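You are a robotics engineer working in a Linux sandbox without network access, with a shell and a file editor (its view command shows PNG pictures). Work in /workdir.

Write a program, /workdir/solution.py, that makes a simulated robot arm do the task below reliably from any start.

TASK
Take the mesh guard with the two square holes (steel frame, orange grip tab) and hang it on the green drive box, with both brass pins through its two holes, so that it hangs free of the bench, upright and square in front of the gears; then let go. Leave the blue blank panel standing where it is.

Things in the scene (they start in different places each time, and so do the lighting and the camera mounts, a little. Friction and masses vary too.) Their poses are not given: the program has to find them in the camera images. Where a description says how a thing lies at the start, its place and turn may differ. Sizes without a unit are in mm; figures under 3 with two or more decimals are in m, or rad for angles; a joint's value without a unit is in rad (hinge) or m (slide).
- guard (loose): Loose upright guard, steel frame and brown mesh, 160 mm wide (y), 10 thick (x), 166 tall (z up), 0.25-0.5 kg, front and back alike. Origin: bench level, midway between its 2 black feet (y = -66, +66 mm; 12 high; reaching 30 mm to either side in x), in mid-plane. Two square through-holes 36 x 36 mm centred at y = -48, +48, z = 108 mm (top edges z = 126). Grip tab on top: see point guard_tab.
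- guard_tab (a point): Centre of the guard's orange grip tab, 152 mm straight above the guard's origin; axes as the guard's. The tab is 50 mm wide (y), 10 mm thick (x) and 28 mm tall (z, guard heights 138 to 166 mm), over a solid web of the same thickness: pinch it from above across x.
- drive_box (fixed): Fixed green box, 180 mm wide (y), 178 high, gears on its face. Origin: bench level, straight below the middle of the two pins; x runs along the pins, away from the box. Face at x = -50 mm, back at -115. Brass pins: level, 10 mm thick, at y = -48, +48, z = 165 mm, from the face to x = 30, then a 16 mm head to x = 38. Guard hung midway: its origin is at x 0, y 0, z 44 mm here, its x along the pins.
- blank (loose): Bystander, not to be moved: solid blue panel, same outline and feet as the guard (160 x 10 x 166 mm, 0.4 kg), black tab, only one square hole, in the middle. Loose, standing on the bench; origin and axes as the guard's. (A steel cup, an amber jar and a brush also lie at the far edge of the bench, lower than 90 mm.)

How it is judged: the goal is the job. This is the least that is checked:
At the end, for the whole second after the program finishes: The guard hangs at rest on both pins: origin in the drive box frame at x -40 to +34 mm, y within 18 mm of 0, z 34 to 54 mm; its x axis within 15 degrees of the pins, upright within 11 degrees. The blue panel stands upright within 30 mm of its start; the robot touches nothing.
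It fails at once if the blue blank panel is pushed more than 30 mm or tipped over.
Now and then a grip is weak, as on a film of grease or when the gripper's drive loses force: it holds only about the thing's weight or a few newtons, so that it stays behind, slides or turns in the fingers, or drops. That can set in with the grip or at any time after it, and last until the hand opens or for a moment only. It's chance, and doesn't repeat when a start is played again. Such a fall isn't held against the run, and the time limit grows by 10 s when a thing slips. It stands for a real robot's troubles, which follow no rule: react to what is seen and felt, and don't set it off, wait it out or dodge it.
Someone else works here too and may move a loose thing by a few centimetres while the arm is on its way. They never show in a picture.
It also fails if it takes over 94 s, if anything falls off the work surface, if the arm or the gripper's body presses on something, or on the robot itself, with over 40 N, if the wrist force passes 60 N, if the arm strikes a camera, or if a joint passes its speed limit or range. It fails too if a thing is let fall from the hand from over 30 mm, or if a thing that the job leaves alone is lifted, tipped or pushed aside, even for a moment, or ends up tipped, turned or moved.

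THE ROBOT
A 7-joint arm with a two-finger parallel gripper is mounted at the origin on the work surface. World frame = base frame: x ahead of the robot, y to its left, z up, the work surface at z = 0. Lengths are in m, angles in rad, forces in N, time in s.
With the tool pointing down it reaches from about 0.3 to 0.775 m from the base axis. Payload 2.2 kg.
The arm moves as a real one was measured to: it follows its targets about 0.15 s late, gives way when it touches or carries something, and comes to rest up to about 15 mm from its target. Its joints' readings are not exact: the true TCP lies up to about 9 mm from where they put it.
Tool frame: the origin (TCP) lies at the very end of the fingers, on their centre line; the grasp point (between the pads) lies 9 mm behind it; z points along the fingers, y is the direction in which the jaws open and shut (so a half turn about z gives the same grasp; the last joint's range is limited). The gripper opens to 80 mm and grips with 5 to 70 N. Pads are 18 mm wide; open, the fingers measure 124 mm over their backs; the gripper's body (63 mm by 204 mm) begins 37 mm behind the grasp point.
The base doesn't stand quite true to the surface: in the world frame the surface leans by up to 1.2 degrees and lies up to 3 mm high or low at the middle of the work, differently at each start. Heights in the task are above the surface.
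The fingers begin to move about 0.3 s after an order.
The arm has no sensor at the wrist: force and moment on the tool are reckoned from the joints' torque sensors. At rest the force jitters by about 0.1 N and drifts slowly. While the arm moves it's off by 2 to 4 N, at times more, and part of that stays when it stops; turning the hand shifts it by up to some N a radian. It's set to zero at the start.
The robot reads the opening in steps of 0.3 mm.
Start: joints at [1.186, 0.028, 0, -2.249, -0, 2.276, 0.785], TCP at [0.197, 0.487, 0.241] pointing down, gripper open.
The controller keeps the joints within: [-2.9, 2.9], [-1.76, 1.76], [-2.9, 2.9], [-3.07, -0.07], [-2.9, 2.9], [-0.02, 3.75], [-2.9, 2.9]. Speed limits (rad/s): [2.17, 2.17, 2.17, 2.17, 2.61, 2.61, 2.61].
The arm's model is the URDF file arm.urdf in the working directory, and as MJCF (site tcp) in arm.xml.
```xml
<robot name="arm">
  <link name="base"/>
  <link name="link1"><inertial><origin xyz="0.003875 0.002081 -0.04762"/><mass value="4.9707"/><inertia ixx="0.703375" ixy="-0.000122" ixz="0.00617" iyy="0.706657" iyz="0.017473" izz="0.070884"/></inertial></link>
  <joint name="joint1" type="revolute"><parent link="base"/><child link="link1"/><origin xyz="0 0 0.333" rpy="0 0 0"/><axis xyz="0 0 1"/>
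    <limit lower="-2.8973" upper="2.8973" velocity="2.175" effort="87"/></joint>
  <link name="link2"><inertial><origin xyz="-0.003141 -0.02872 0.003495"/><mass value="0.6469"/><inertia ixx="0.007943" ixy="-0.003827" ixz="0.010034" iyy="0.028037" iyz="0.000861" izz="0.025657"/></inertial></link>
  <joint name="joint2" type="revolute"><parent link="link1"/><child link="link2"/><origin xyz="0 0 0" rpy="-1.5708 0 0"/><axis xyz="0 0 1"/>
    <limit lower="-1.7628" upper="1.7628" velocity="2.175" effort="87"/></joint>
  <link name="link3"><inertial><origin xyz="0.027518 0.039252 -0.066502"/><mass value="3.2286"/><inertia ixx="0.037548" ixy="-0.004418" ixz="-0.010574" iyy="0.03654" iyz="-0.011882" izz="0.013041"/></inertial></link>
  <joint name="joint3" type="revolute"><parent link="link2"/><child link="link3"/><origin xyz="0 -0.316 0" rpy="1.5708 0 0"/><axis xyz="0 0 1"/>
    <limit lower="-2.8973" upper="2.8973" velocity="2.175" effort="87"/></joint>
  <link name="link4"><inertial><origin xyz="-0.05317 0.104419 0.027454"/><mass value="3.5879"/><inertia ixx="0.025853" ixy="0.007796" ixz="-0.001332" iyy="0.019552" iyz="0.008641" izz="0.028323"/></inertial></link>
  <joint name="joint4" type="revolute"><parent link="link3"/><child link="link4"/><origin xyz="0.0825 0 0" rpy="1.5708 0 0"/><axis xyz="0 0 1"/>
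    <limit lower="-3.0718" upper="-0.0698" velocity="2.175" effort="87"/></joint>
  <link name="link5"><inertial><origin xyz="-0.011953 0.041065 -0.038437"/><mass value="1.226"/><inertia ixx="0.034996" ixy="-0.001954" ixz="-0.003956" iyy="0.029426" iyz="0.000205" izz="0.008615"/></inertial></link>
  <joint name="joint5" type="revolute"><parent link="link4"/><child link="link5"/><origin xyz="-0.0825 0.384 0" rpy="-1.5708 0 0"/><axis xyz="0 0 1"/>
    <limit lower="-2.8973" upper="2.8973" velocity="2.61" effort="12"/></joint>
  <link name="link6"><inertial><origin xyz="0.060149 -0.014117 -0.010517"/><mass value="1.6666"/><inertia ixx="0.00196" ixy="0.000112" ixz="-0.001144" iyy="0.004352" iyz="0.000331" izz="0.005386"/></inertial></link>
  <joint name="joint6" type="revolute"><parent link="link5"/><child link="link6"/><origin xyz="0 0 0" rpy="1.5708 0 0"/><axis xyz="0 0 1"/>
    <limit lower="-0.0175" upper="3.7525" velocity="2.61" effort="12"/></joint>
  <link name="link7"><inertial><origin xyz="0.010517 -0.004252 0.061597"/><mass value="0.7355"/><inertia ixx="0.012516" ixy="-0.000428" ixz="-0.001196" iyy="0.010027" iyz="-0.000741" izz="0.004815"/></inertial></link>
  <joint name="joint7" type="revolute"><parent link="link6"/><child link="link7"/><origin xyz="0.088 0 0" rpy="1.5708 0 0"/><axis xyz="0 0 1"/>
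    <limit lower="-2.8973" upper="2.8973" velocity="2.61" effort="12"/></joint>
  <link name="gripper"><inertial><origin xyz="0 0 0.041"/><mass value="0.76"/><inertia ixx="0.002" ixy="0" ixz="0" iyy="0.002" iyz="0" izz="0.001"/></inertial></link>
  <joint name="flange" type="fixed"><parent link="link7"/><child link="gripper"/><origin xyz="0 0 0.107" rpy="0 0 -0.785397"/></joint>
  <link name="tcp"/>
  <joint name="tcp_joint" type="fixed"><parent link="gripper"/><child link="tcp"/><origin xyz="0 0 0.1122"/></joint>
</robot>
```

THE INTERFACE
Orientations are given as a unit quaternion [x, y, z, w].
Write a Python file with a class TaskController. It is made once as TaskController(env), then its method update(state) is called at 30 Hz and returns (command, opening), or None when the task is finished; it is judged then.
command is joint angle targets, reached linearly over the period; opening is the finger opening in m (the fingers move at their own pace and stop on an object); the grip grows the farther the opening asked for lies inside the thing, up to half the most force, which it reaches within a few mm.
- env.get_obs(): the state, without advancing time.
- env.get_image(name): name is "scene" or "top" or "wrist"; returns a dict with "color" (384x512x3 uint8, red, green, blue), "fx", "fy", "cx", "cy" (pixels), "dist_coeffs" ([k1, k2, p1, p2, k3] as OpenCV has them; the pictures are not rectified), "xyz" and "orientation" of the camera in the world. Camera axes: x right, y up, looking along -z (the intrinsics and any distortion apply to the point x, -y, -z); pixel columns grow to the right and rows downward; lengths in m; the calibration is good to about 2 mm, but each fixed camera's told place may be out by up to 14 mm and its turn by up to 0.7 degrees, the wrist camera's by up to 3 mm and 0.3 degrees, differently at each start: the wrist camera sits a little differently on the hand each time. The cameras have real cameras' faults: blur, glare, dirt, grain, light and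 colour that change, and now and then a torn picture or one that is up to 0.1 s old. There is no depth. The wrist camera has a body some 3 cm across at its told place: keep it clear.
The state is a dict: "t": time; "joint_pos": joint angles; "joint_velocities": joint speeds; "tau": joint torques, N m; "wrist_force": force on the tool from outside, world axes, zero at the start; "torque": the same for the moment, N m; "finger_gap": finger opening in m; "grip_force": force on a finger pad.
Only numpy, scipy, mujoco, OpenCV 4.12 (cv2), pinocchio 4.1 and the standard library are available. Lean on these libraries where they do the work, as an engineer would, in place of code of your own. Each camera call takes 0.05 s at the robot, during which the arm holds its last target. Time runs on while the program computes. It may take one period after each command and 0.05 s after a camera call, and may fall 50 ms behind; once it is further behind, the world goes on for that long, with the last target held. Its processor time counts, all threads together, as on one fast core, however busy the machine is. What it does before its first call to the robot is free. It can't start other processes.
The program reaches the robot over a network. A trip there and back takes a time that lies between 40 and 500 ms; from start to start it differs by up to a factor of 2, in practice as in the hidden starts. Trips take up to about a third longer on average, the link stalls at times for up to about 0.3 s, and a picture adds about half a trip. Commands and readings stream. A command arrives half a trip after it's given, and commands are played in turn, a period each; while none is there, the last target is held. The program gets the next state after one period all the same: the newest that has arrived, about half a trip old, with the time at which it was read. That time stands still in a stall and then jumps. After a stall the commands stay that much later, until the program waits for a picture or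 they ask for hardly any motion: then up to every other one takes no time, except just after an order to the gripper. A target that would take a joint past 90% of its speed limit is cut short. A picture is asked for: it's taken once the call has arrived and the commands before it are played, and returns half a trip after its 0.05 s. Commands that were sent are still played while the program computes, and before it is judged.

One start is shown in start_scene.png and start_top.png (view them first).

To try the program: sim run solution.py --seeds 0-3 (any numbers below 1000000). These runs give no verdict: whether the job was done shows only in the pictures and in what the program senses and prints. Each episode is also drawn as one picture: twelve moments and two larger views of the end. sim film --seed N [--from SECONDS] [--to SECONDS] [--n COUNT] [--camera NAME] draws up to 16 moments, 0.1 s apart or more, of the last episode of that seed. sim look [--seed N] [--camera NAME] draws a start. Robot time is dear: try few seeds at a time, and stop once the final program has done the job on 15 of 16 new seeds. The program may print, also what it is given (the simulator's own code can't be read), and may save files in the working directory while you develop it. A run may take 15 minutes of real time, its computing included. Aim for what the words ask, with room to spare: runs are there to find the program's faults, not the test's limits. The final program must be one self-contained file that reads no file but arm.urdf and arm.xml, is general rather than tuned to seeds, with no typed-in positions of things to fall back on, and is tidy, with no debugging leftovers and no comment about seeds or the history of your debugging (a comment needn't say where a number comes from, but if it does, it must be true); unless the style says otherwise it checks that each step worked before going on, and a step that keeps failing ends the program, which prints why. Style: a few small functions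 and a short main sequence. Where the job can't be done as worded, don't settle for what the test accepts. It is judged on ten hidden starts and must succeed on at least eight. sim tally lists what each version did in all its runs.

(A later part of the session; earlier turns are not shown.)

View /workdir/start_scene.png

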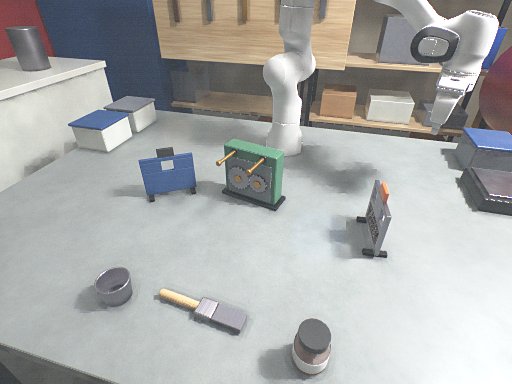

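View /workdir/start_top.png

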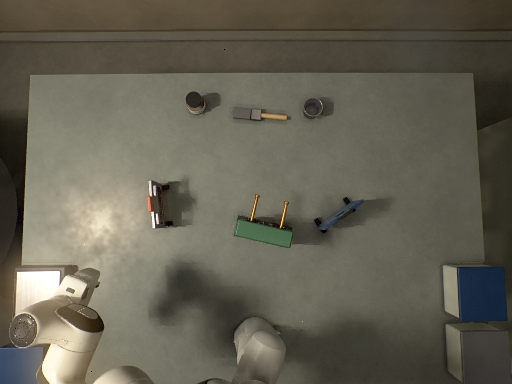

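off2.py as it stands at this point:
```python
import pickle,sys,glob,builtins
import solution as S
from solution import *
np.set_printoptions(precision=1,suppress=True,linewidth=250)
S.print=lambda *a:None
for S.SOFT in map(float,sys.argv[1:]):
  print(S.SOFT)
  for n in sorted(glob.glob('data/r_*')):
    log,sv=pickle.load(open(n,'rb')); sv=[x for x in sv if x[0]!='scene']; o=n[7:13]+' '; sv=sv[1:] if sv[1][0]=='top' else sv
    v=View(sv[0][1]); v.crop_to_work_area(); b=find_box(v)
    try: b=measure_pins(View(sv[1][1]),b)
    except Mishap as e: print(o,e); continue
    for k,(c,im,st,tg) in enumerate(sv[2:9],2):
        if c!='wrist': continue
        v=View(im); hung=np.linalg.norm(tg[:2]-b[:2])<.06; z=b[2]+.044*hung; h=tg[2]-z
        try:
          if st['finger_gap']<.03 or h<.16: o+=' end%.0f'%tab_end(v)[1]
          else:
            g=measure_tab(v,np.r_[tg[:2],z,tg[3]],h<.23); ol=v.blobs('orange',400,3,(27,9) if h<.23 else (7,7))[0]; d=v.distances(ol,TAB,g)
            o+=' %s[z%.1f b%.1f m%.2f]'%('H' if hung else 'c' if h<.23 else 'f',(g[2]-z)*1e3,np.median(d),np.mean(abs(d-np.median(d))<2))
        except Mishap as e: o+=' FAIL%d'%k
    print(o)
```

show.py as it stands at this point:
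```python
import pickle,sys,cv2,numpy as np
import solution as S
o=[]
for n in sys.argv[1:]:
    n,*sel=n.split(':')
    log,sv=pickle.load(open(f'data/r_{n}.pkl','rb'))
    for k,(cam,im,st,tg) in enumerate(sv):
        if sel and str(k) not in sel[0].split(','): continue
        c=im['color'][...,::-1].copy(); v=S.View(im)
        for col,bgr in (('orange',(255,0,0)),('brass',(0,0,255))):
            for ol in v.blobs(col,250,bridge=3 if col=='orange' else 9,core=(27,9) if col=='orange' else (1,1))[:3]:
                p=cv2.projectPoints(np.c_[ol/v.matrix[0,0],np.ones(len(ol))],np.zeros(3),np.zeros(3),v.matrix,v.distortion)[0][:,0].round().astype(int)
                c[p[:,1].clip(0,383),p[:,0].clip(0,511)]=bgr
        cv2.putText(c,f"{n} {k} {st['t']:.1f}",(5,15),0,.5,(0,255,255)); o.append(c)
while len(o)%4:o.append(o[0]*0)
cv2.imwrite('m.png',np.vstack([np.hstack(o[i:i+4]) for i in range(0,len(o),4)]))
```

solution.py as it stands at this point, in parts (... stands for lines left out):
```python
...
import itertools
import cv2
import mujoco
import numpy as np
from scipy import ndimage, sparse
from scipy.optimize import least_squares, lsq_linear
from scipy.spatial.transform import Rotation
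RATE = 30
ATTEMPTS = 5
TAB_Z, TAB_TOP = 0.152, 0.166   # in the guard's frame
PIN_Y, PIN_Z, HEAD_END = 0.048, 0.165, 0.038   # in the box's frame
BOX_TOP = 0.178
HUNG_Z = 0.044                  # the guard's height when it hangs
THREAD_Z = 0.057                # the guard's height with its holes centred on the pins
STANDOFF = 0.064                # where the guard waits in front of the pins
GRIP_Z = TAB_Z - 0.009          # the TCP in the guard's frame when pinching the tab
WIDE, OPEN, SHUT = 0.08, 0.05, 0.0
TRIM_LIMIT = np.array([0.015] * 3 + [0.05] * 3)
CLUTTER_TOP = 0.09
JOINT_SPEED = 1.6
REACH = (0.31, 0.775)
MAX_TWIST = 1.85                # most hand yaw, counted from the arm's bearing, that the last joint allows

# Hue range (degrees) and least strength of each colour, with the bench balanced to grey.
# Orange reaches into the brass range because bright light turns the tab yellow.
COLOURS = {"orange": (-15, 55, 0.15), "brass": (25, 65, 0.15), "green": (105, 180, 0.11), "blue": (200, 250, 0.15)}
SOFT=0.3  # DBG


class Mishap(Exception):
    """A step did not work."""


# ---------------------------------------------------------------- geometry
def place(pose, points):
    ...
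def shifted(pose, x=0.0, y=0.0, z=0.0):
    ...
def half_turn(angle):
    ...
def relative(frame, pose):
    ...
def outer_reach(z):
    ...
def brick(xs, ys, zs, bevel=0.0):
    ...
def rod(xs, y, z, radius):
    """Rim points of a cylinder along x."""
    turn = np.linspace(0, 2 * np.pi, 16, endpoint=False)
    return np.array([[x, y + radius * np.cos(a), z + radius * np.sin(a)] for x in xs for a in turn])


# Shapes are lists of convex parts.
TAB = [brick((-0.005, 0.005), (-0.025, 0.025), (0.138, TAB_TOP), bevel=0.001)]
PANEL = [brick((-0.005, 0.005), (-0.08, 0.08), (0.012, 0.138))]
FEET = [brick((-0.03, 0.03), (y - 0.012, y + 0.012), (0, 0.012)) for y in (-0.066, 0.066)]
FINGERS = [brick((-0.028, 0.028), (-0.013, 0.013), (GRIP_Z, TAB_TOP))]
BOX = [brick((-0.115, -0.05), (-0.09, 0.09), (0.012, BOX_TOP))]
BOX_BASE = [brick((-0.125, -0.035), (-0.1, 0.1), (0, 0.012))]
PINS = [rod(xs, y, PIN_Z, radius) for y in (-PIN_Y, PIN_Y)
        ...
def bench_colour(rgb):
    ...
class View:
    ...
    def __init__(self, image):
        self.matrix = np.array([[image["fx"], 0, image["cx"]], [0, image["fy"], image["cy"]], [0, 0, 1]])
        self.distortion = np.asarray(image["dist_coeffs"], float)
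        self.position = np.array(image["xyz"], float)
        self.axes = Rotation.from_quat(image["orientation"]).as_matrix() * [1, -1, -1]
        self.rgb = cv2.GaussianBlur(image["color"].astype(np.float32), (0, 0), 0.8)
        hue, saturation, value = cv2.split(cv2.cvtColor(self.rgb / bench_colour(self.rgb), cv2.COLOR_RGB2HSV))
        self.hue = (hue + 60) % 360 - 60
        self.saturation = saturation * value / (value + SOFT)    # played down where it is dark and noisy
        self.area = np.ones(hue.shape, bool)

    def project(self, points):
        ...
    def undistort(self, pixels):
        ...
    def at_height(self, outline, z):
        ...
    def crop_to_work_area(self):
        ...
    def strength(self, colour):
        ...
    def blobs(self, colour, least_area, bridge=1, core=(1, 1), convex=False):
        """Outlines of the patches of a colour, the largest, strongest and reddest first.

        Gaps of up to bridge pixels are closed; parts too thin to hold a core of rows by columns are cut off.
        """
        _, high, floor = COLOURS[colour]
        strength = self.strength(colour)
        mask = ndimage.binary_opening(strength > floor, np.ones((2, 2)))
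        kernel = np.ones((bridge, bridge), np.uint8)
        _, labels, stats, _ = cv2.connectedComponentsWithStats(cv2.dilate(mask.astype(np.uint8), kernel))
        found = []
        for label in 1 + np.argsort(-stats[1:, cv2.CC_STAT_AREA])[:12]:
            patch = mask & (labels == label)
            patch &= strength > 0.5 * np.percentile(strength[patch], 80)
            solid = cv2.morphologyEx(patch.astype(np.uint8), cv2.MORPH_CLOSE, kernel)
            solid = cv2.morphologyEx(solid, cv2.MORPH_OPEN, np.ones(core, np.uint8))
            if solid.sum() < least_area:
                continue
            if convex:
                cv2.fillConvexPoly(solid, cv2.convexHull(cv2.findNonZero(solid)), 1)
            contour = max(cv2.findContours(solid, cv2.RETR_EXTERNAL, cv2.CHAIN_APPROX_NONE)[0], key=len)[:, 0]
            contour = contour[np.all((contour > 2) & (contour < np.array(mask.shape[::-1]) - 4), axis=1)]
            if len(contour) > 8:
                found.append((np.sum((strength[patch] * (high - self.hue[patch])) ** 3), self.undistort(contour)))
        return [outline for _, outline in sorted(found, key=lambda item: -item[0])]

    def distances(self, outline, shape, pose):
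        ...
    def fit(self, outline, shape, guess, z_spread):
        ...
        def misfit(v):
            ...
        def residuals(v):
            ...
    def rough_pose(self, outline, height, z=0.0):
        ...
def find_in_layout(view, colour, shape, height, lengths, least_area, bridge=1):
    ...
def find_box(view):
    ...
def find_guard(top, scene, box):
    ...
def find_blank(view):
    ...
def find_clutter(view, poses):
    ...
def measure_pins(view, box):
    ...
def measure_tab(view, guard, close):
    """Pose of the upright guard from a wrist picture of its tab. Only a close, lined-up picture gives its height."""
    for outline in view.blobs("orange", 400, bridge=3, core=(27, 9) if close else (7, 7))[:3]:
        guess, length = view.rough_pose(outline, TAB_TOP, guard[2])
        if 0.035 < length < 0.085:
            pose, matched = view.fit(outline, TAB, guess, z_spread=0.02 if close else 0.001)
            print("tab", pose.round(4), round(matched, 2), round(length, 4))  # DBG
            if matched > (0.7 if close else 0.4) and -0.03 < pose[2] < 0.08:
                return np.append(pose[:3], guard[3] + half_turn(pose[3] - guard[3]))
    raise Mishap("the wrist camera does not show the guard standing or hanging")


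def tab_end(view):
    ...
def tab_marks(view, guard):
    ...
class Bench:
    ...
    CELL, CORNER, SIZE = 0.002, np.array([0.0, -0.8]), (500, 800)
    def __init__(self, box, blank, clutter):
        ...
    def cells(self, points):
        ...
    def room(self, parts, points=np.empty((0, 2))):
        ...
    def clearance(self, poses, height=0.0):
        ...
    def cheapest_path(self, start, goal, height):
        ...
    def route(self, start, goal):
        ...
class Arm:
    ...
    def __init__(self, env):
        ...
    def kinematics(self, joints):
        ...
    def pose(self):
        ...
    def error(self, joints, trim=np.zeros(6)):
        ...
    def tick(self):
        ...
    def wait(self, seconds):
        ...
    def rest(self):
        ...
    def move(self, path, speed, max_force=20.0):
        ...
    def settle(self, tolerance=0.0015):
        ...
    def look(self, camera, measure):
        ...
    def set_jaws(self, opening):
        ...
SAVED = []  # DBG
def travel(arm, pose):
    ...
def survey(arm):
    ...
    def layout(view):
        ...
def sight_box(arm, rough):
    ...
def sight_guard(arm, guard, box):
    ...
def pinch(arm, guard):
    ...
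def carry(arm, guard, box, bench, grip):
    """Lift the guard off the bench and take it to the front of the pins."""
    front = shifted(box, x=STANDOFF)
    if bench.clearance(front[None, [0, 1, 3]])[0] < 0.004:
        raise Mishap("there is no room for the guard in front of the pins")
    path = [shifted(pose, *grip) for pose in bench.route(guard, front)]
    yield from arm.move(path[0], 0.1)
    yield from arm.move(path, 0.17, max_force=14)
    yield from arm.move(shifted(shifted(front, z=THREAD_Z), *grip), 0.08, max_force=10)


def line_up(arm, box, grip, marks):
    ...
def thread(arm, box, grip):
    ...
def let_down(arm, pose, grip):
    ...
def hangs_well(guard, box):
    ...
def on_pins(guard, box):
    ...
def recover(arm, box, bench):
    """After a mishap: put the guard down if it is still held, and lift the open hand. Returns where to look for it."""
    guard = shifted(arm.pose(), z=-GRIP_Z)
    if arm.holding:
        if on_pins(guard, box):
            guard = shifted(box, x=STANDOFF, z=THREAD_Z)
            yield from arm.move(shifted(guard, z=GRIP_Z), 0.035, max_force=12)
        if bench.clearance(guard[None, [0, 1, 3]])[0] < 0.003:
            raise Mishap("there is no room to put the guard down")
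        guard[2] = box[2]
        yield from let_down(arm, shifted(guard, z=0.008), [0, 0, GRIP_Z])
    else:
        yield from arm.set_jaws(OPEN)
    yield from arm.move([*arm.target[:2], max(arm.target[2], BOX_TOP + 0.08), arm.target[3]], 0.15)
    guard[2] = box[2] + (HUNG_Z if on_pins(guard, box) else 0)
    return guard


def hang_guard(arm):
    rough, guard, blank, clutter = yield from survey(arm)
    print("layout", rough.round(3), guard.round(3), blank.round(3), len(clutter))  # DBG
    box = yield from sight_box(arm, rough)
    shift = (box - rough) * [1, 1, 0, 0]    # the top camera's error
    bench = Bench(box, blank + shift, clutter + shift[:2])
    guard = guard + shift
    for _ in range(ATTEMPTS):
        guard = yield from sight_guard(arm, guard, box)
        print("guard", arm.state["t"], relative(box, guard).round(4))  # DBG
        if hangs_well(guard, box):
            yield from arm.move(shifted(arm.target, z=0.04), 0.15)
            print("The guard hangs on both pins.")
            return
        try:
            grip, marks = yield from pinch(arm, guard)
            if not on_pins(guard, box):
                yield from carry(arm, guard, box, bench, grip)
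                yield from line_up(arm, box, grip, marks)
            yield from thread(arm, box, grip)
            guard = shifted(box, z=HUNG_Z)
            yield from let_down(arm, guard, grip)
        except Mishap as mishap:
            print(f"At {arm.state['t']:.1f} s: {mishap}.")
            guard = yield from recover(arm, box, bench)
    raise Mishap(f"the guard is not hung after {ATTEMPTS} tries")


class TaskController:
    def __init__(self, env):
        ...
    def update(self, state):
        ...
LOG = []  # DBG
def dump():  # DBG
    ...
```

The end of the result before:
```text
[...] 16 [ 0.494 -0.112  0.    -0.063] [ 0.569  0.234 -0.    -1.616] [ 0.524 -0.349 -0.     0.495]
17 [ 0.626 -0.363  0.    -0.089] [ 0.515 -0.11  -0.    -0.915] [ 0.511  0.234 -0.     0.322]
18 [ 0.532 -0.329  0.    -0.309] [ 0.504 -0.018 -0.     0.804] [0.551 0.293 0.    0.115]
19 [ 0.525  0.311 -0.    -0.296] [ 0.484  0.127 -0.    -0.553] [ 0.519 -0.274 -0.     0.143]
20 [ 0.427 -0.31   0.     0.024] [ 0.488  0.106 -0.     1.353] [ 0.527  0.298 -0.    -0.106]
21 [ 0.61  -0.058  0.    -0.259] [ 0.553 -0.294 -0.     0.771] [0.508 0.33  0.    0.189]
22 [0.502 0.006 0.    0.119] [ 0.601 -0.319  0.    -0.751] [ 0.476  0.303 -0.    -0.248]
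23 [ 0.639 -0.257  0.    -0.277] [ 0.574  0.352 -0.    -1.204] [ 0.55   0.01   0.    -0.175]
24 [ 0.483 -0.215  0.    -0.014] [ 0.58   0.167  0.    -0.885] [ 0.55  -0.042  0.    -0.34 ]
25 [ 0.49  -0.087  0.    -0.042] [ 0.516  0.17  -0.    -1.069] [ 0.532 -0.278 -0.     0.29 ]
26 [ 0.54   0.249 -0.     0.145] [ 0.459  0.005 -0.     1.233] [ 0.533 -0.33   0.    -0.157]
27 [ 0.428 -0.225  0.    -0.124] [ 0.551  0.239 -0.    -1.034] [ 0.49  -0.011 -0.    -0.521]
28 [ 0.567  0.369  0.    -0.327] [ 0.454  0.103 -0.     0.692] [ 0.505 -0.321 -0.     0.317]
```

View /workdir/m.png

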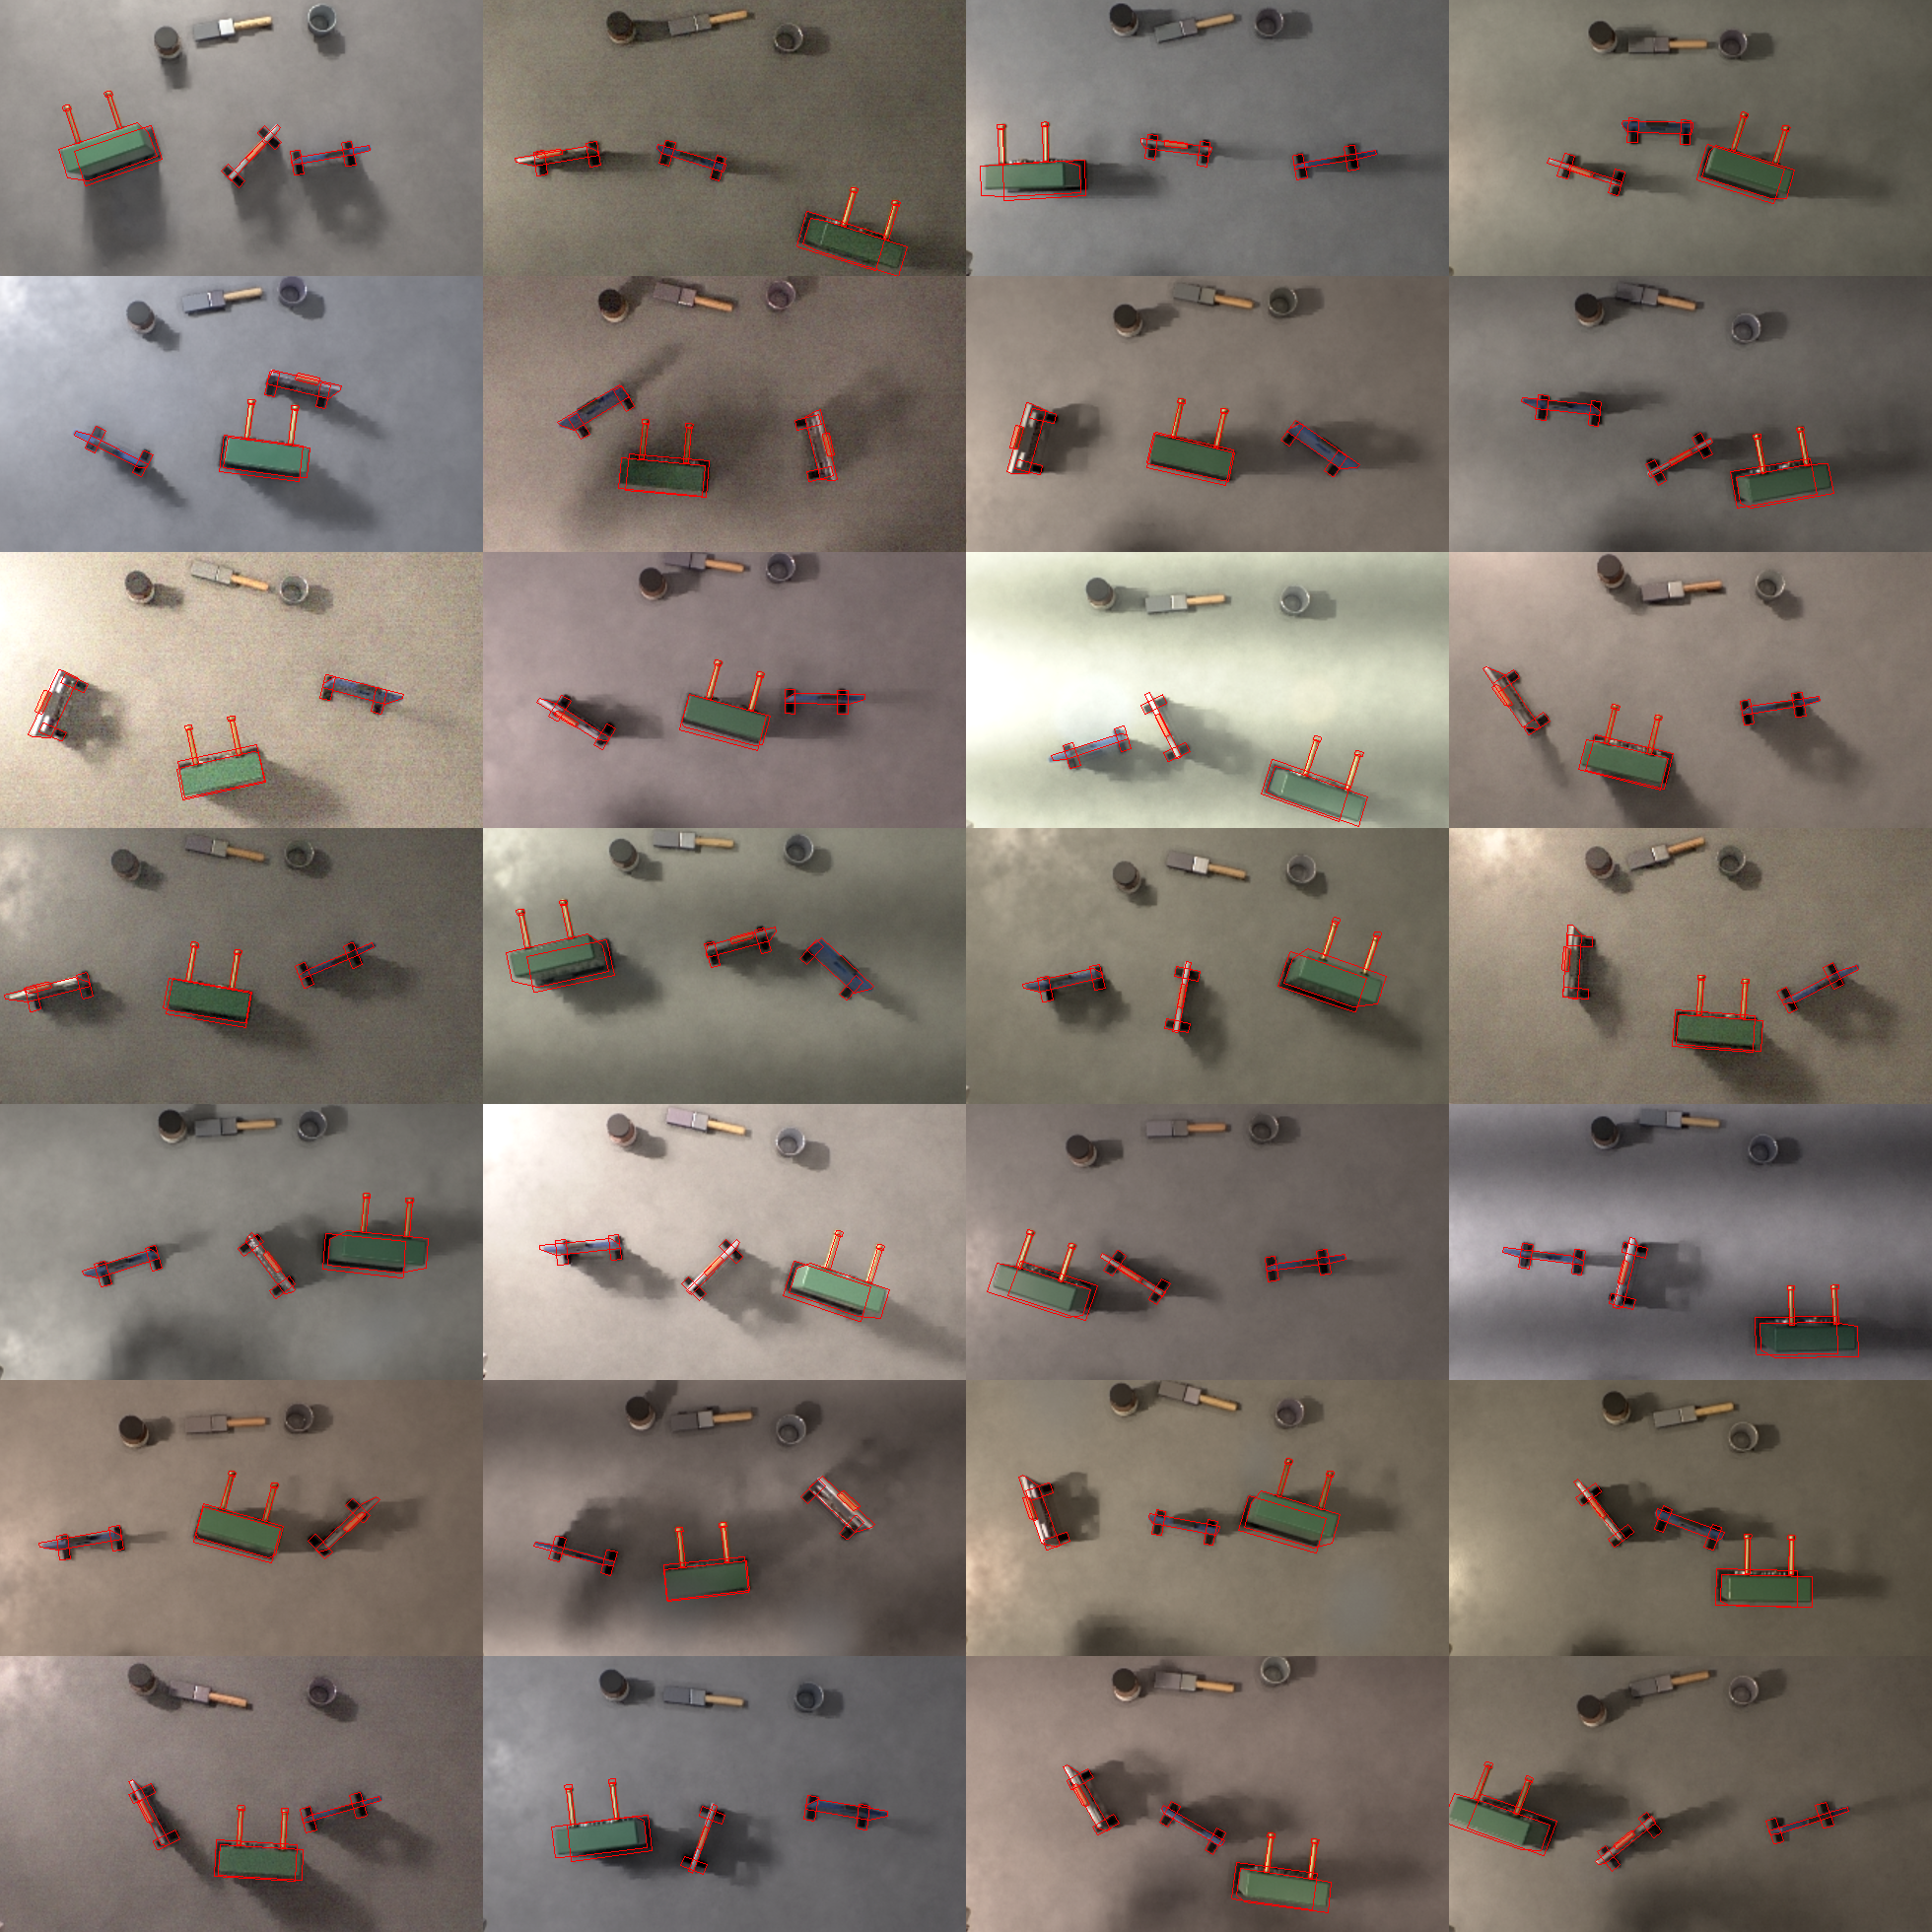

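```bash
cd /workdir; python3 - <<'E'
s=open('solution.py').read()
def rep(a,b):
    global s
    assert a in s,a
    s=s.replace(a,b)
rep("SOFT=0.3  # DBG\n","");rep("value + SOFT","value + 0.3")
rep("0.02 if close else 0.001","0.02 if close else 1e-4")
rep("guard = guard + shift","guard = guard + shift + [0, 0, box[2], 0]")
rep("bevel=0.001)","bevel=0.0015)")
open('solution.py','w').write(s)
E
python3 off2.py 0.3; sim run solution.py --seeds 23,24,30-35 | grep -v '^ *tab\|settle\|drawn'
```

```text
0.3
407545  f[z-0.0 b-0.6 m0.99] c[z-2.3 b-1.2 m1.00] end40 end40 H[z1.1 b-2.0 m1.00]
415892  f[z-0.0 b-1.6 m1.00] c[z-2.1 b-0.8 m0.99] end35 end36 end36 H[z0.8 b-0.7 m1.00]
417380  f[z-0.0 b1.0 m0.71] f[z-0.0 b0.9 m0.70] f[z-0.0 b0.9 m0.71]
422127  f[z-0.0 b0.3 m1.00] c[z1.5 b0.4 m1.00] end44 end44 H[z-0.5 b-0.9 m1.00]
424670  f[z0.0 b-0.1 m0.89] c[z18.7 b-3.9 m0.95] c[z12.8 b-1.1 m1.00] end38 end39 end39 H[z-0.5 b-0.7 m1.00]
425302  f[z-0.0 b-0.4 m0.93] c[z-1.7 b-0.7 m1.00] end39 end40 H[z0.7 b-1.9 m0.99]
427468  f[z-0.0 b-0.6 m0.94] c[z-6.9 b-1.1 m0.91] end33 end33 H[z-1.2 b-0.8 m0.99] H[z-1.2 b-0.8 m0.99] H[z-1.2 b-0.8 m0.99]
428345  f[z-0.0 b-0.2 m0.87] c[z-1.5 b-0.9 m1.00] end39 end40 H[z-1.5 b-0.4 m1.00]
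431735  f[z-0.0 b-0.2 m0.93] c[z-1.5 b-1.5 m1.00] end37 end37 H[z-1.9 b-0.5 m1.00]
433160  f[z-0.0 b-0.6 m1.00] c[z0.8 b-1.2 m1.00] end36 end37 H[z-1.9 b-0.8 m1.00]
447474  f[z-0.0 b-1.1 m0.92] c[z-3.2 b-1.8 m0.88] c[z-4.9 b-1.0 m0.96] end38 end38 H[z1.6 b-2.2 m0.99]
466527  f[z-0.0 b-1.4 m0.97] c[z-1.5 b-1.5 m1.00] end38 end38 H[z-2.8 b0.4 m1.00]
seed 23: ran (40.86 s, 0.12 s of it while the program computed)
  peaks (forces smoothed over 0.04 s; joint_speed as a share of its limit): {'wrist_N': 5.05, 'joint_speed': 0.39}; upsets: ['guard was moved 27 mm at 4.5 s']
  printed:
    layout [ 0.613 -0.258  0.    -0.284] [ 0.549  0.352 -0.    -1.215] [ 0.522  0.01  -0.    -0.177] 4697
    pins [ 0.6186 -0.2562  0.0133 -0.2877] 0.8809523809523809
    guard 13.3917 [-0.2211  0.5901 -0.0075 -0.9639]
    marks [33.6 81.4] [ 9.4 37.9] [-4.3  4.3]
    grip 19.5917 [-0.     -0.0012  0.142 ] 0.009796 34.896122217178345
    gaps 0.057 [0.2263938 0.0191814] 0.019181400537490845 53 0.76301974823883
    edge 30.0167 [  0.  -47.8] 34.88547384738922 [-2.2  2.8 -5.2]
    in 32.8833 [ 0.0007 -0.0009  0.1977 -0.0009] [-3.1  1.2 -4.4]
    down 34.65 [-0.0028 -0.0007  0.143  -0.0012] [-2.8  1.4  0.8]
    guard 38.2583 [-0.0017 -0.0009  0.0432 -0.0081]
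    The guard hangs on both pins.
    data/r_1129545.pkl
seed 24: ran (61.63 s, 0.07 s of it while the program computed)
  peaks (forces smoothed over 0.04 s; joint_speed as a share of its limit): {'wrist_N': 4.57, 'joint_speed': 0.52}; upsets: ['guard was moved 35 mm at 8.8 s']
  printed:
    layout [ 0.468 -0.173 -0.     0.003] [ 0.557  0.204 -0.    -0.888] [ 0.53  -0.001 -0.    -0.326] 2579
    pins [ 4.770e-01 -1.955e-01 -4.000e-04 -9.700e-03] 0.840531561461794
    guard 11.9083 [ 0.059   0.364   0.0041 -0.906 ]
    marks [36.6 84.9] [ 6.4 40.9] [-3.7  4.3]
    grip 17.9917 [0.     0.0002 0.1425] 0.009796 35.005418719334074
    gaps 0.057 [0.05358759 0.0087876 ] 0.008787600323557854 46 0.6995310526940013
    edge 27.2167 [56.5  8.2] 35.0067283117869 [-0.4 -0.3 -2.5]
    At 27.2 s: the guard has shifted in the fingers.
    down 29.7583 [-3.500e-03  1.300e-03  1.385e-01 -1.000e-04] [-0.5  0.7 -5. ]
    guard 36.05 [ 0.0497  0.0032 -0.0053 -0.0031]
    marks [35.8 83. ] [13.5 90.3] [-2.   7.3]
    grip 44.2583 [0.000e+00 1.000e-04 1.431e-01] 0.009796 34.928678423166275
    gaps 0.057 [0.006     0.0087876] 0.006000000052154064 9 0.5754659689758811
    edge 51.15 [48.2  1. ] 34.925503861159086 [-0.5 -1.7 -4.5]
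    in 53.9167 [-0.003   0.0027  0.2016 -0.0256] [-0.8 -0.7 -4.8]
    down 55.6083 [-0.0049  0.0034  0.1439 -0.0236] [-0.9 -1.1 -3.3]
    guard 59.1583 [-0.0065 -0.0021  0.0382 -0.02  ]
    The guard hangs on both pins.
    data/r_1138562.pkl
seed 30: ran (34.35 s, 0.07 s of it while the program computed)
  peaks (forces smoothed over 0.04 s; joint_speed as a share of its limit): {'wrist_N': 4.87, 'joint_speed': 0.51}
  printed:
    layout [ 0.443 -0.077  0.     0.068] [ 0.568 -0.187 -0.     1.201] [ 0.543  0.299 -0.     0.266] 2169
    pins [ 0.4563 -0.0794  0.0018  0.0538] 0.9105431309904153
    guard 10.7167 [ 0.119  -0.1155  0.0057  1.1462]
    marks [33.3 79.8] [19.4 34.9] [6.  1.6]
    grip 16.6083 [-0.     -0.0012  0.1421] 0.009796 34.761385917663574
    gaps 0.057 [0.021969 0.02    ] 0.020000001415610313 19 0.6305210736109896
    edge 24.1917 [ -1.  -47.5] 34.696476459503174 [-2.5 -0.1 -2.3]
    in 26.9 [-0.0004 -0.0007  0.1989 -0.0011] [-1.3  0.7 -4.1]
    down 28.5 [-3.400e-03 -1.000e-04  1.443e-01 -2.000e-04] [-3.2 -0.3  1.8]
    guard 31.9083 [-0.0026 -0.0003  0.046   0.0049]
    The guard hangs on both pins.
    data/r_1126757.pkl
seed 31: ran (37.0 s, 0.07 s of it while the program computed)
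  peaks (forces smoothed over 0.04 s; joint_speed as a share of its limit): {'wrist_N': 4.77, 'joint_speed': 0.33}; upsets: ['guard was moved 18 mm at 10.2 s']
  printed:
    layout [ 0.507 -0.114  0.    -0.011] [ 0.55   0.188 -0.     0.67 ] [ 0.527 -0.297 -0.     0.266] 2050
    pins [ 0.4989 -0.1221  0.0041 -0.038 ] 0.9088050314465409
    guard 12.875 [0.0291 0.3266 0.0039 0.7068]
    marks [37.2 85. ] [ 9.4 34.9] [ 1.3 -2.3]
    grip 18.6917 [0.     0.0003 0.1422] 0.009796 34.96842563152313
    gaps 0.057 [0.09069458 0.02      ] 0.020000001415610313 36 0.6915622956154562
    edge 26.6333 [  1.  -46.8] 34.970126152038574 [-1.9  1.  -4.1]
    in 29.3833 [-1.000e-04  3.000e-04  1.983e-01 -5.000e-03] [-1.3 -0.8 -3.6]
    down 31.0667 [-0.0034  0.0009  0.1427 -0.0031] [-2.2 -0.3  0.7]
    guard 34.5583 [-0.0011  0.0005  0.0476 -0.0142]
    The guard hangs on both pins.
    data/r_1126979.pkl
seed 32: ran (34.89 s, 0.07 s of it while the program computed)
  peaks (forces smoothed over 0.04 s; joint_speed as a share of its limit): {'wrist_N': 3.47, 'joint_speed': 0.47}
  printed:
    layout [ 0.499 -0.371  0.    -0.128] [ 0.442 -0.023 -0.    -0.739] [0.487 0.331 0.    0.003] 3426
    pins [ 0.499  -0.399   0.0077 -0.1438] 0.9825783972125436
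    guard 12.0167 [-0.1003  0.3407 -0.0021 -0.6041]
    marks [32.4 80.6] [12.4 30.9] [-4.3 -1.5]
    grip 16.9333 [-0.     -0.0016  0.1424] 0.009796 34.62768495082855
    gaps 0.057 [0.159969 0.02    ] 0.020000001415610313 34 0.7338796141217214
    edge 24.8667 [ -1.  -49.2] 35.00042974948883 [-0.5 -2.6 -3.7]
    in 27.5333 [-0.     -0.0015  0.1977 -0.0027] [-0.6 -1.4 -1.7]
    down 29.0667 [-0.0036  0.0005  0.1422 -0.0027] [-0.   0.1  1.1]
    guard 32.475 [-0.0033  0.002   0.0452 -0.0014]
    The guard hangs on both pins.
    data/r_1154133.pkl
seed 33: ran (39.49 s, 0.07 s of it while the program computed)
  peaks (forces smoothed over 0.04 s; joint_speed as a share of its limit): {'wrist_N': 5.57, 'joint_speed': 0.62}; upsets: ['guard was moved 18 mm at 10.7 s']
  printed:
    layout [ 0.436  0.013  0.    -0.18 ] [ 0.453  0.224 -0.    -1.226] [ 0.497 -0.269 -0.    -0.353] 3121
    pins [ 0.4439  0.0077  0.0035 -0.1906] 0.8942307692307693
    guard 13.6667 [-2.6000e-03  2.1670e-01  2.0000e-04 -1.0367e+00]
    marks [38.  86.8] [11.4 38.9] [-2.   0.9]
    grip 20.2917 [-0.      0.0008  0.1427] 0.009796 34.99575734138489
    gaps 0.057 [0.05154419 0.0187876 ] 0.018787600100040436 28 0.6044288575169814
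    edge 28.3 [  0.  -48.8] 34.99378502368927 [ 0.2 -1.2 -4.6]
    in 31.2583 [ 0.0002 -0.001   0.199   0.0168] [-2.  -0.4 -3.2]
    down 32.9917 [-0.0024 -0.0014  0.1445  0.0171] [-3.8 -1.2  3. ]
    guard 36.8833 [ 0.0001 -0.0045  0.042   0.0077]
    The guard hangs on both pins.
    data/r_1155134.pkl
seed 34: ran (35.76 s, 0.08 s of it while the program computed)
  peaks (forces smoothed over 0.04 s; joint_speed as a share of its limit): {'wrist_N': 4.24, 'joint_speed': 0.58}
  printed:
    layout [ 0.441 -0.274  0.     0.12 ] [ 0.528 -0.004 -0.    -0.882] [ 0.5    0.318 -0.    -0.017] 3322
    pins [ 4.447e-01 -2.747e-01  4.000e-04  9.280e-02] 0.90625
    guard 11.5333 [ 0.1154  0.2665  0.0014 -0.9545]
    marks [37.7 86.3] [ 3.4 37.9] [-5.3  0.2]
    grip 17.4 [0.     0.0006 0.1425] 0.009796 35.00011503696442
    gaps 0.057 [0.14236905 0.02      ] 0.020000001415610313 28 0.6081435450539322
    edge 25.55 [  0.  -48.6] 34.9993371963501 [ 3.   1.3 -4.8]
    in 28.2833 [-0.002   0.0015  0.1994 -0.0019] [ 1.4  1.6 -4.8]
    down 29.8917 [-0.0046  0.0034  0.1437 -0.0018] [-0.3  2.5 -0.5]
    guard 33.3 [-0.0052  0.0025  0.0431  0.0021]
    The guard hangs on both pins.
    data/r_1133810.pkl
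seed 35: ran (37.68 s, 0.07 s of it while the program computed)
  peaks (forces smoothed over 0.04 s; joint_speed as a share of its limit): {'wrist_N': 6.12, 'joint_speed': 0.47}; upsets: ['guard was moved 22 mm at 8.2 s']
  printed:
    layout [0.425 0.058 0.    0.309] [ 0.605 -0.18  -0.    -1.043] [ 0.496  0.263  0.    -0.673] 1581
    pins [0.4327 0.0524 0.0022 0.3046] 0.9281045751633987
    guard 11.6833 [ 0.0891 -0.3017 -0.003  -1.3636]
    marks [36.1 84. ] [11.4 37.9] [-1.7  1.8]
    grip 18.2917 [-0.000e+00 -1.000e-04  1.424e-01] 0.009796 34.97856616973877
    gaps 0.057 [0.10666358 0.0195752 ] 0.019575200974941254 30 0.6429438833052121
    edge 26.575 [ -1.  -48.9] 34.97404217720032 [ 0.6  0.2 -3. ]
    in 29.45 [ 1.000e-04  1.200e-03  1.988e-01 -2.210e-02] [ 1.2 -1.  -4.4]
    down 31.1667 [-0.003   0.0017  0.1408 -0.022 ] [-0.2 -1.8 -1.2]
    guard 35.05 [-0.0015  0.0013  0.0458 -0.0299]
    The guard hangs on both pins.
    data/r_1151645.pkl
8 run
```

```bash
cd /workdir; python3 show.py 1138562:3,4,5,6,7,8,9,10,11,12,13,14
```

View /workdir/m.png

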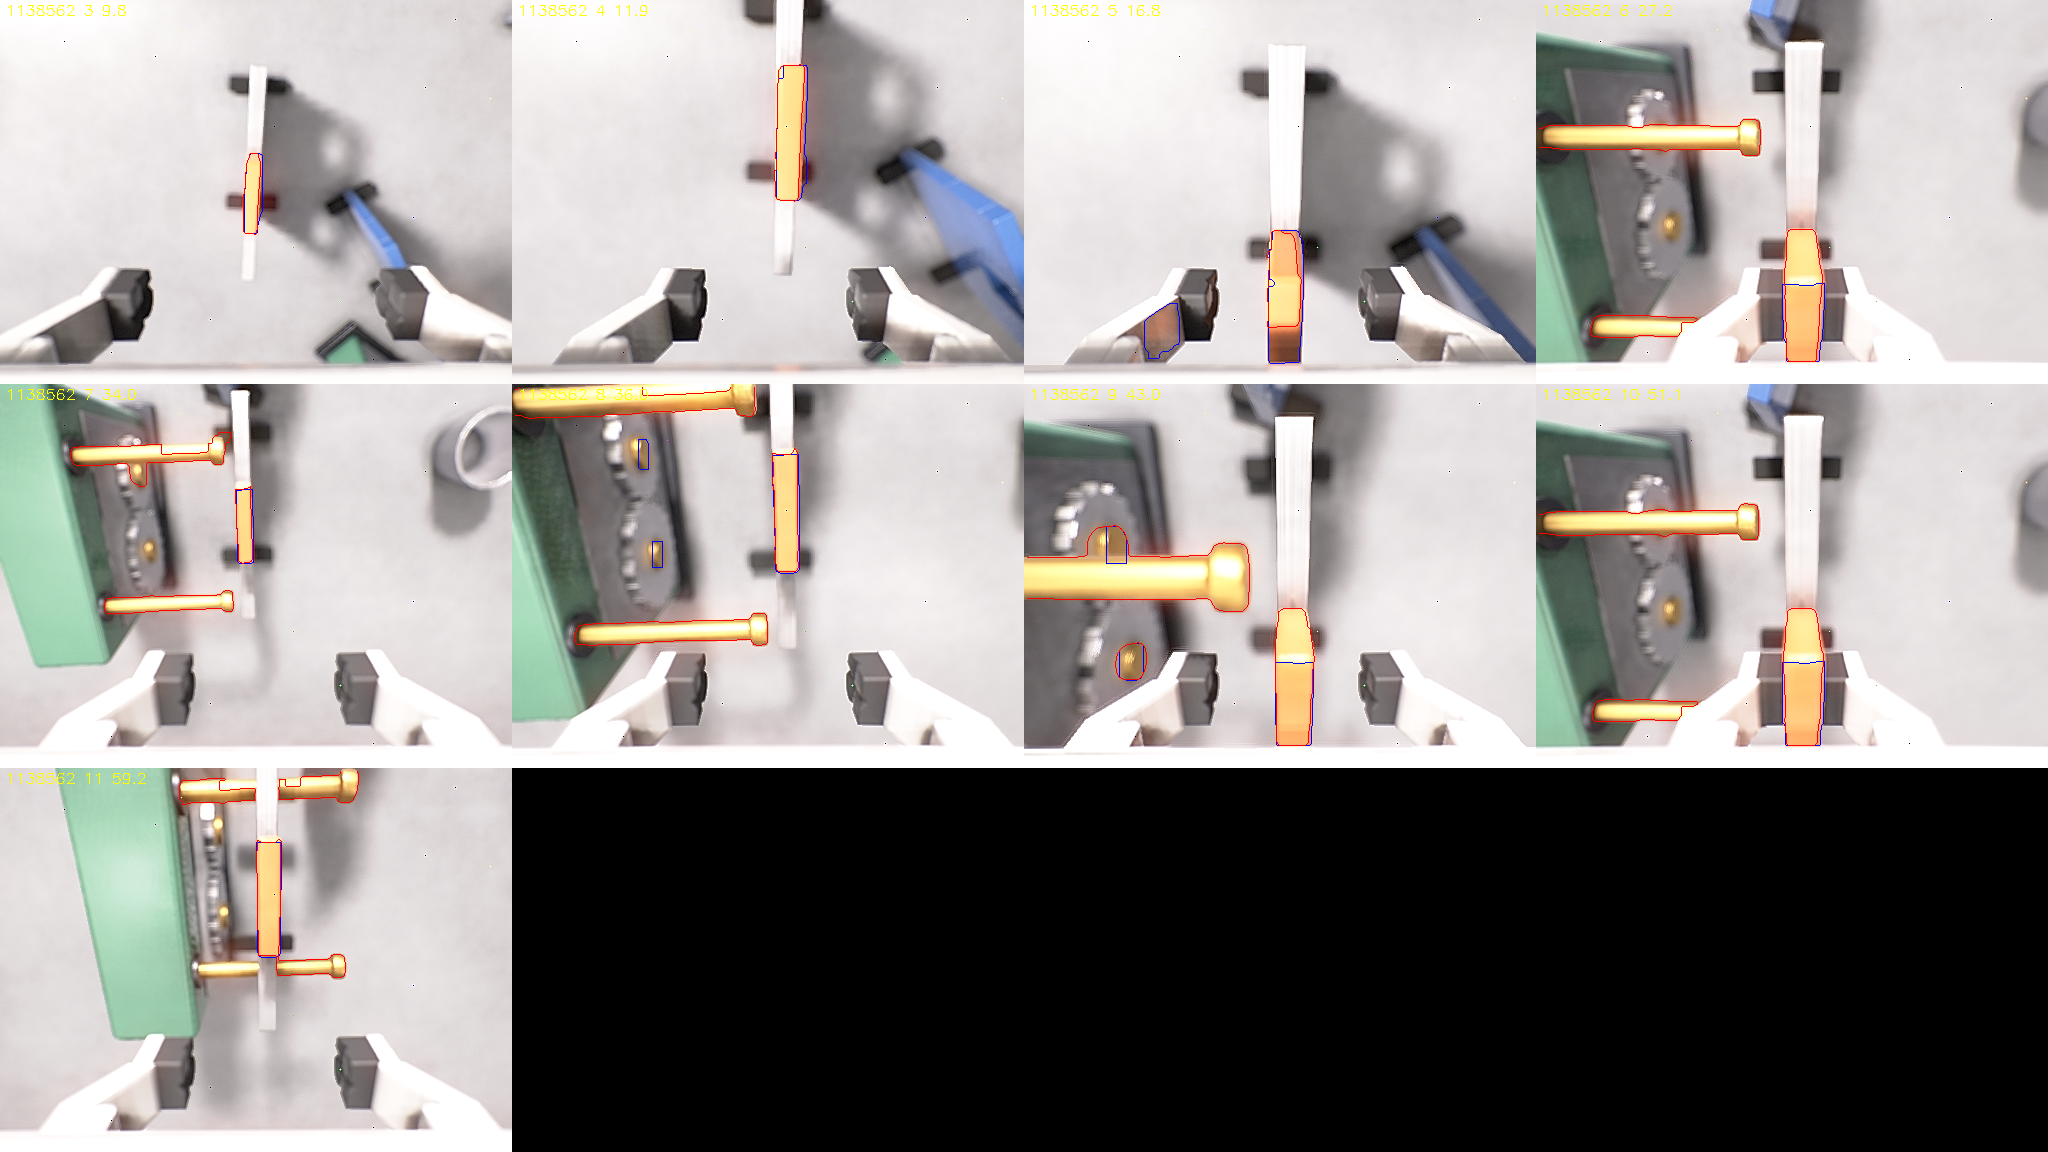

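```bash
cd /workdir; python3 - <<'E'
s=open('solution.py').read()
def rep(a,b):
    global s
    assert a in s,a
    s=s.replace(a,b)
def between(a,b,new):
    global s
    i=s.index(a); j=s.index(b,i); s=s[:i]+new+s[j:]
rep('(-15, 55, 0.15), "brass": (25, 65,','(-15, 72, 0.15), "brass": (25, 75,')
rep("np.sum((strength[patch] * (high - self.hue[patch])) ** 3)","np.sum(strength[patch] ** 3 * (high - self.hue[patch]) ** 4)")
rep('''    path = [shifted(pose, *grip) for pose in bench.route''','''    pulled = guard + shifted(box, x=0.025) - box
    here, there = bench.clearance(np.array([guard, pulled])[:, [0, 1, 3]])
    if here < min(0.008, there):    # too close to the pins to go straight up
        yield from arm.move([shifted(shifted(pose, z=0.012), *grip) for pose in (guard, pulled)], 0.05, max_force=10)
        guard = pulled
    path = [shifted(pose, *grip) for pose in bench.route''')
rep('''        if on_pins(guard, box):
            guard = shifted(box, x=STANDOFF, z=THREAD_Z)
''','''        if np.linalg.norm(guard[:2] - box[:2]) < STANDOFF:
            guard = shifted(box, x=STANDOFF + 0.005, z=THREAD_Z)
''')
between("def hang_guard(","        print(\"guard\", arm",'''def hang_guard(arm):
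    home = arm.target
    rough, guard, blank, clutter = yield from survey(arm)
    print("layout", rough.round(3), guard.round(3), blank.round(3), len(clutter))  # DBG
    box = yield from sight_box(arm, rough)
    shift = np.append(box[:3] - rough[:3], 0)    # the top camera's error
    bench = Bench(box, blank + shift, clutter + shift[:2])
    guard = guard + shift
    for _ in range(ATTEMPTS):
        try:
            guard = yield from sight_guard(arm, guard, box)
        except Mishap as mishap:
            print(f"At {arm.state['t']:.1f} s: {mishap}.")
            yield from travel(arm, home)
            guard = (yield from survey(arm))[1] + shift
            continue
''')
rep('''    print("The guard hangs''','''    print("The guard hangs''')
open('solution.py','w').write(s)
E
cat > mkdrop.py <<'E'
import sys
s=open('solution.py').read()
s+='''
_TC=TaskController
class TaskController(_TC):
    t0=None
    def update(self,state):
        c=_TC.update(self,state)
        if c is None: return c
        if self.t0 is None and self.arm.holding: self.t0=0
        if self.t0 is not None:
            self.t0+=1/30
            if %s<self.t0<%s+1.0 and c[1]==0: return c[0],0.00995
        return c
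'''%(sys.argv[1],sys.argv[1])
open(sys.argv[2],'w').write(s)
E
python3 mkdrop.py 2.6 drop_a.py; sim run drop_a.py --seeds 30,31,32,34 | grep -v 'settle\|drawn'
```

```text
seed 30: ran (62.34 s, 0.25 s of it while the program computed)
  peaks (forces smoothed over 0.04 s; joint_speed as a share of its limit): {'wrist_N': 15.5, 'joint_speed': 0.51}
  printed:
    layout [ 0.443 -0.077  0.     0.068] [ 0.568 -0.187 -0.     1.201] [ 0.543  0.299 -0.     0.266] 2169
    pins [ 0.4563 -0.0794  0.0018  0.0538] 0.9105431309904153
    tab [ 0.5829 -0.1906  0.0018  1.2099] 0.88 0.0499
    tab [ 0.5814 -0.1883  0.0075  1.2   ] 0.99 0.0498
    guard 10.7167 [ 0.119  -0.1155  0.0057  1.1461]
    marks [33.3 79.8] [19.4 34.9] [6.  1.6]
    grip 16.6083 [-0.     -0.0012  0.1421] 0.009796 34.762669801712036
    gaps 0.057 [0.021969 0.02    ] 0.020000001415610313 19 0.6305340748601791
    At 21.0 s: the guard slipped out of the fingers.
    tab [ 0.5101 -0.0561  0.062  -0.0127] 0.89 0.0828
    tab [ 0.5059 -0.0577  0.0575 -0.016 ] 0.83 0.0533
    guard 26.6667 [ 0.0507  0.019   0.0557 -0.0699]
    marks [35.7 82.7] [-124.5  -31.5] [-136.6  -67.2]
    marks [35.7 82.7] [-124.5  -30.5] [-136.6  -66.1]
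    marks [35.7 82.7] [-124.5   12.9] [-136.5  -22.8]
    At 31.8 s: the tab is no longer where it was measured.
    tab [ 0.5048 -0.0505  0.05   -0.026 ] 0.65 0.0812
    tab [ 0.5017 -0.0535  0.0532 -0.0129] 0.81 0.0562
    guard 38.125 [ 0.0468  0.0235  0.0514 -0.0667]
    marks [37.6 85.1] [-120.4  -23.4] [-132.3  -61. ]
    marks [37.6 85.1] [-120.4  -24.4] [-132.3  -62. ]
    marks [37.6 85.1] [-120.4  -22.4] [-132.3  -59.9]
    At 43.0 s: the tab is no longer where it was measured.
    tab [ 0.436  -0.063   0.0018 -0.0081] 0.73 0.0441
    tab [ 0.4263 -0.065  -0.0096 -0.0028] 0.76 0.0388
    tab [ 0.4252 -0.1027 -0.125  -0.0154] 0.81 0.0415
    tab [ 0.4544 -0.0703 -0.0565 -0.062 ] 0.28 0.0768
    tab [ 0.4244 -0.0706 -0.0281 -0.0095] 0.75 0.0414
    tab [ 0.4268 -0.0983 -0.1126 -0.0146] 0.73 0.0478
    tab [ 0.427  -0.1018 -0.1227 -0.0094] 0.79 0.0478
    tab [ 0.427  -0.1007 -0.1195  0.0014] 0.8 0.0477
    At 53.8 s: the wrist camera does not show the guard standing or hanging.
    Giving up: the fixed cameras do not show the guard's tab.
    data/r_1126757.pkl
seed 31: ran (66.28 s, 0.14 s of it while the program computed)
  peaks (forces smoothed over 0.04 s; joint_speed as a share of its limit): {'wrist_N': 4.85, 'joint_speed': 0.4}; upsets: ['guard was moved 18 mm at 10.2 s']
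  printed:
    layout [ 0.507 -0.115  0.    -0.021] [ 0.55   0.188 -0.     0.67 ] [ 0.527 -0.297 -0.     0.266] 2050
    pins [ 0.4989 -0.1222  0.0042 -0.0369] 0.9025157232704403
    tab [0.5417 0.1823 0.0042 0.6541] 1.0 0.0504
    tab [0.5409 0.2026 0.0103 0.6716] 0.97 0.0493
    tab [0.5403 0.2032 0.0084 0.6647] 1.0 0.0471
    guard 12.875 [0.0293 0.3267 0.0041 0.7017]
    marks [37.2 85. ] [ 9.4 34.9] [ 1.3 -2.3]
    grip 18.6917 [0.     0.0003 0.1422] 0.009796 34.98967230319977
    gaps 0.057 [0.08908839 0.0187876 ] 0.018787600100040436 35 0.691460807872114
    At 23.1 s: the guard slipped out of the fingers.
    tab [ 0.5001 -0.1759  0.0043  1.526 ] 0.65 0.0597
    At 32.7 s: the wrist camera does not show the guard standing or hanging.
    tab [ 0.6952 -0.0196  0.0042  0.1482] 0.96 0.0512
    tab [ 0.6943 -0.0161  0.0095  0.1532] 1.0 0.0507
    guard 45.075 [0.1913 0.1132 0.0053 0.1901]
    marks [36.4 84.1] [12.4 34.9] [ 0.2 -1.6]
    grip 49.9833 [0.000e+00 1.000e-04 1.425e-01] 0.009796 34.94095265865326
    gaps 0.057 [0.0507566 0.0187876] 0.018787600100040436 20 0.6949420192428645
    edge 56.1 [  1.  -46.7] 34.934002161026 [-0.8  0.9 -3.2]
    in 58.7667 [-0.0002 -0.      0.1985 -0.0038] [-0.3 -0.2 -5.5]
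    down 60.3667 [-0.0037  0.0009  0.1418 -0.0026] [-1.1 -0.1  0.5]
    tab [ 0.4977 -0.1208  0.0524 -0.051 ] 1.0 0.0488
    guard 63.7667 [-0.0012  0.0013  0.0482 -0.014 ]
    The guard hangs on both pins.
    data/r_1126979.pkl
seed 32: ran (34.89 s, 0.07 s of it while the program computed)
  peaks (forces smoothed over 0.04 s; joint_speed as a share of its limit): {'wrist_N': 5.63, 'joint_speed': 0.47}
  printed:
    layout [ 0.499 -0.371  0.    -0.128] [ 0.442 -0.023 -0.    -0.739] [0.487 0.331 0.    0.003] 3426
    pins [ 0.499  -0.399   0.0077 -0.1438] 0.9825783972125436
    tab [ 0.4485 -0.0494  0.0076 -0.7539] 1.0 0.0492
    tab [ 0.4486 -0.0475  0.0055 -0.7476] 1.0 0.0476
    guard 12.0167 [-0.1003  0.3407 -0.0021 -0.6038]
    marks [32.4 80.6] [12.4 30.9] [-4.3 -1.5]
    grip 16.9333 [-0.     -0.0016  0.1424] 0.009796 34.622703194618225
    gaps 0.057 [0.159969 0.02    ] 0.020000001415610313 34 0.7338867551432446
    edge 24.8667 [ -5.  -53.2] 35.000141859054565 [-0.5 -2.6 -3.7]
    in 27.5333 [-0.     -0.0015  0.1977 -0.0027] [-0.5 -1.4 -1.7]
    down 29.0667 [-0.0019 -0.0005  0.1459 -0.0027] [-0.9  0.5  5.7]
    tab [ 0.4978 -0.3974  0.0532 -0.1521] 1.0 0.0488
    guard 32.475 [-0.0015  0.0014  0.0455 -0.0083]
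    The guard hangs on both pins.
    data/r_1154133.pkl
seed 34: ran (35.76 s, 0.07 s of it while the program computed)
  peaks (forces smoothed over 0.04 s; joint_speed as a share of its limit): {'wrist_N': 4.24, 'joint_speed': 0.57}
  printed:
    layout [ 0.44  -0.274  0.     0.114] [ 0.528 -0.004 -0.    -0.882] [ 0.5    0.318 -0.    -0.017] 3322
    pins [ 0.4448 -0.2747  0.0005  0.0926] 0.909375
    tab [ 5.345e-01 -1.000e-03  4.000e-04 -8.612e-01] 0.87 0.0494
    tab [ 0.5348  0.0014  0.0016 -0.861 ] 1.0 0.0491
    guard 11.5333 [ 0.1152  0.2666  0.0012 -0.9536]
    marks [37.7 86.3] [ 3.4 37.9] [-5.3  0.2]
    grip 17.4 [0.     0.0006 0.1425] 0.009796 34.997960329055786
    gaps 0.057 [0.14236905 0.02      ] 0.020000001415610313 28 0.6080675257888546
    edge 25.55 [  0.  -48.6] 35.00072479248047 [ 3.   1.2 -4.8]
    in 28.2833 [-0.0021  0.0015  0.1994 -0.002 ] [ 1.4  1.6 -4.8]
    down 29.8917 [-0.0051  0.0038  0.1428 -0.0017] [-0.1  2.1 -1.3]
    tab [ 0.4389 -0.2728  0.0426  0.0881] 1.0 0.0488
    guard 33.3 [-0.0057  0.0025  0.0422 -0.0045]
    The guard hangs on both pins.
    data/r_1133810.pkl
4 run
```

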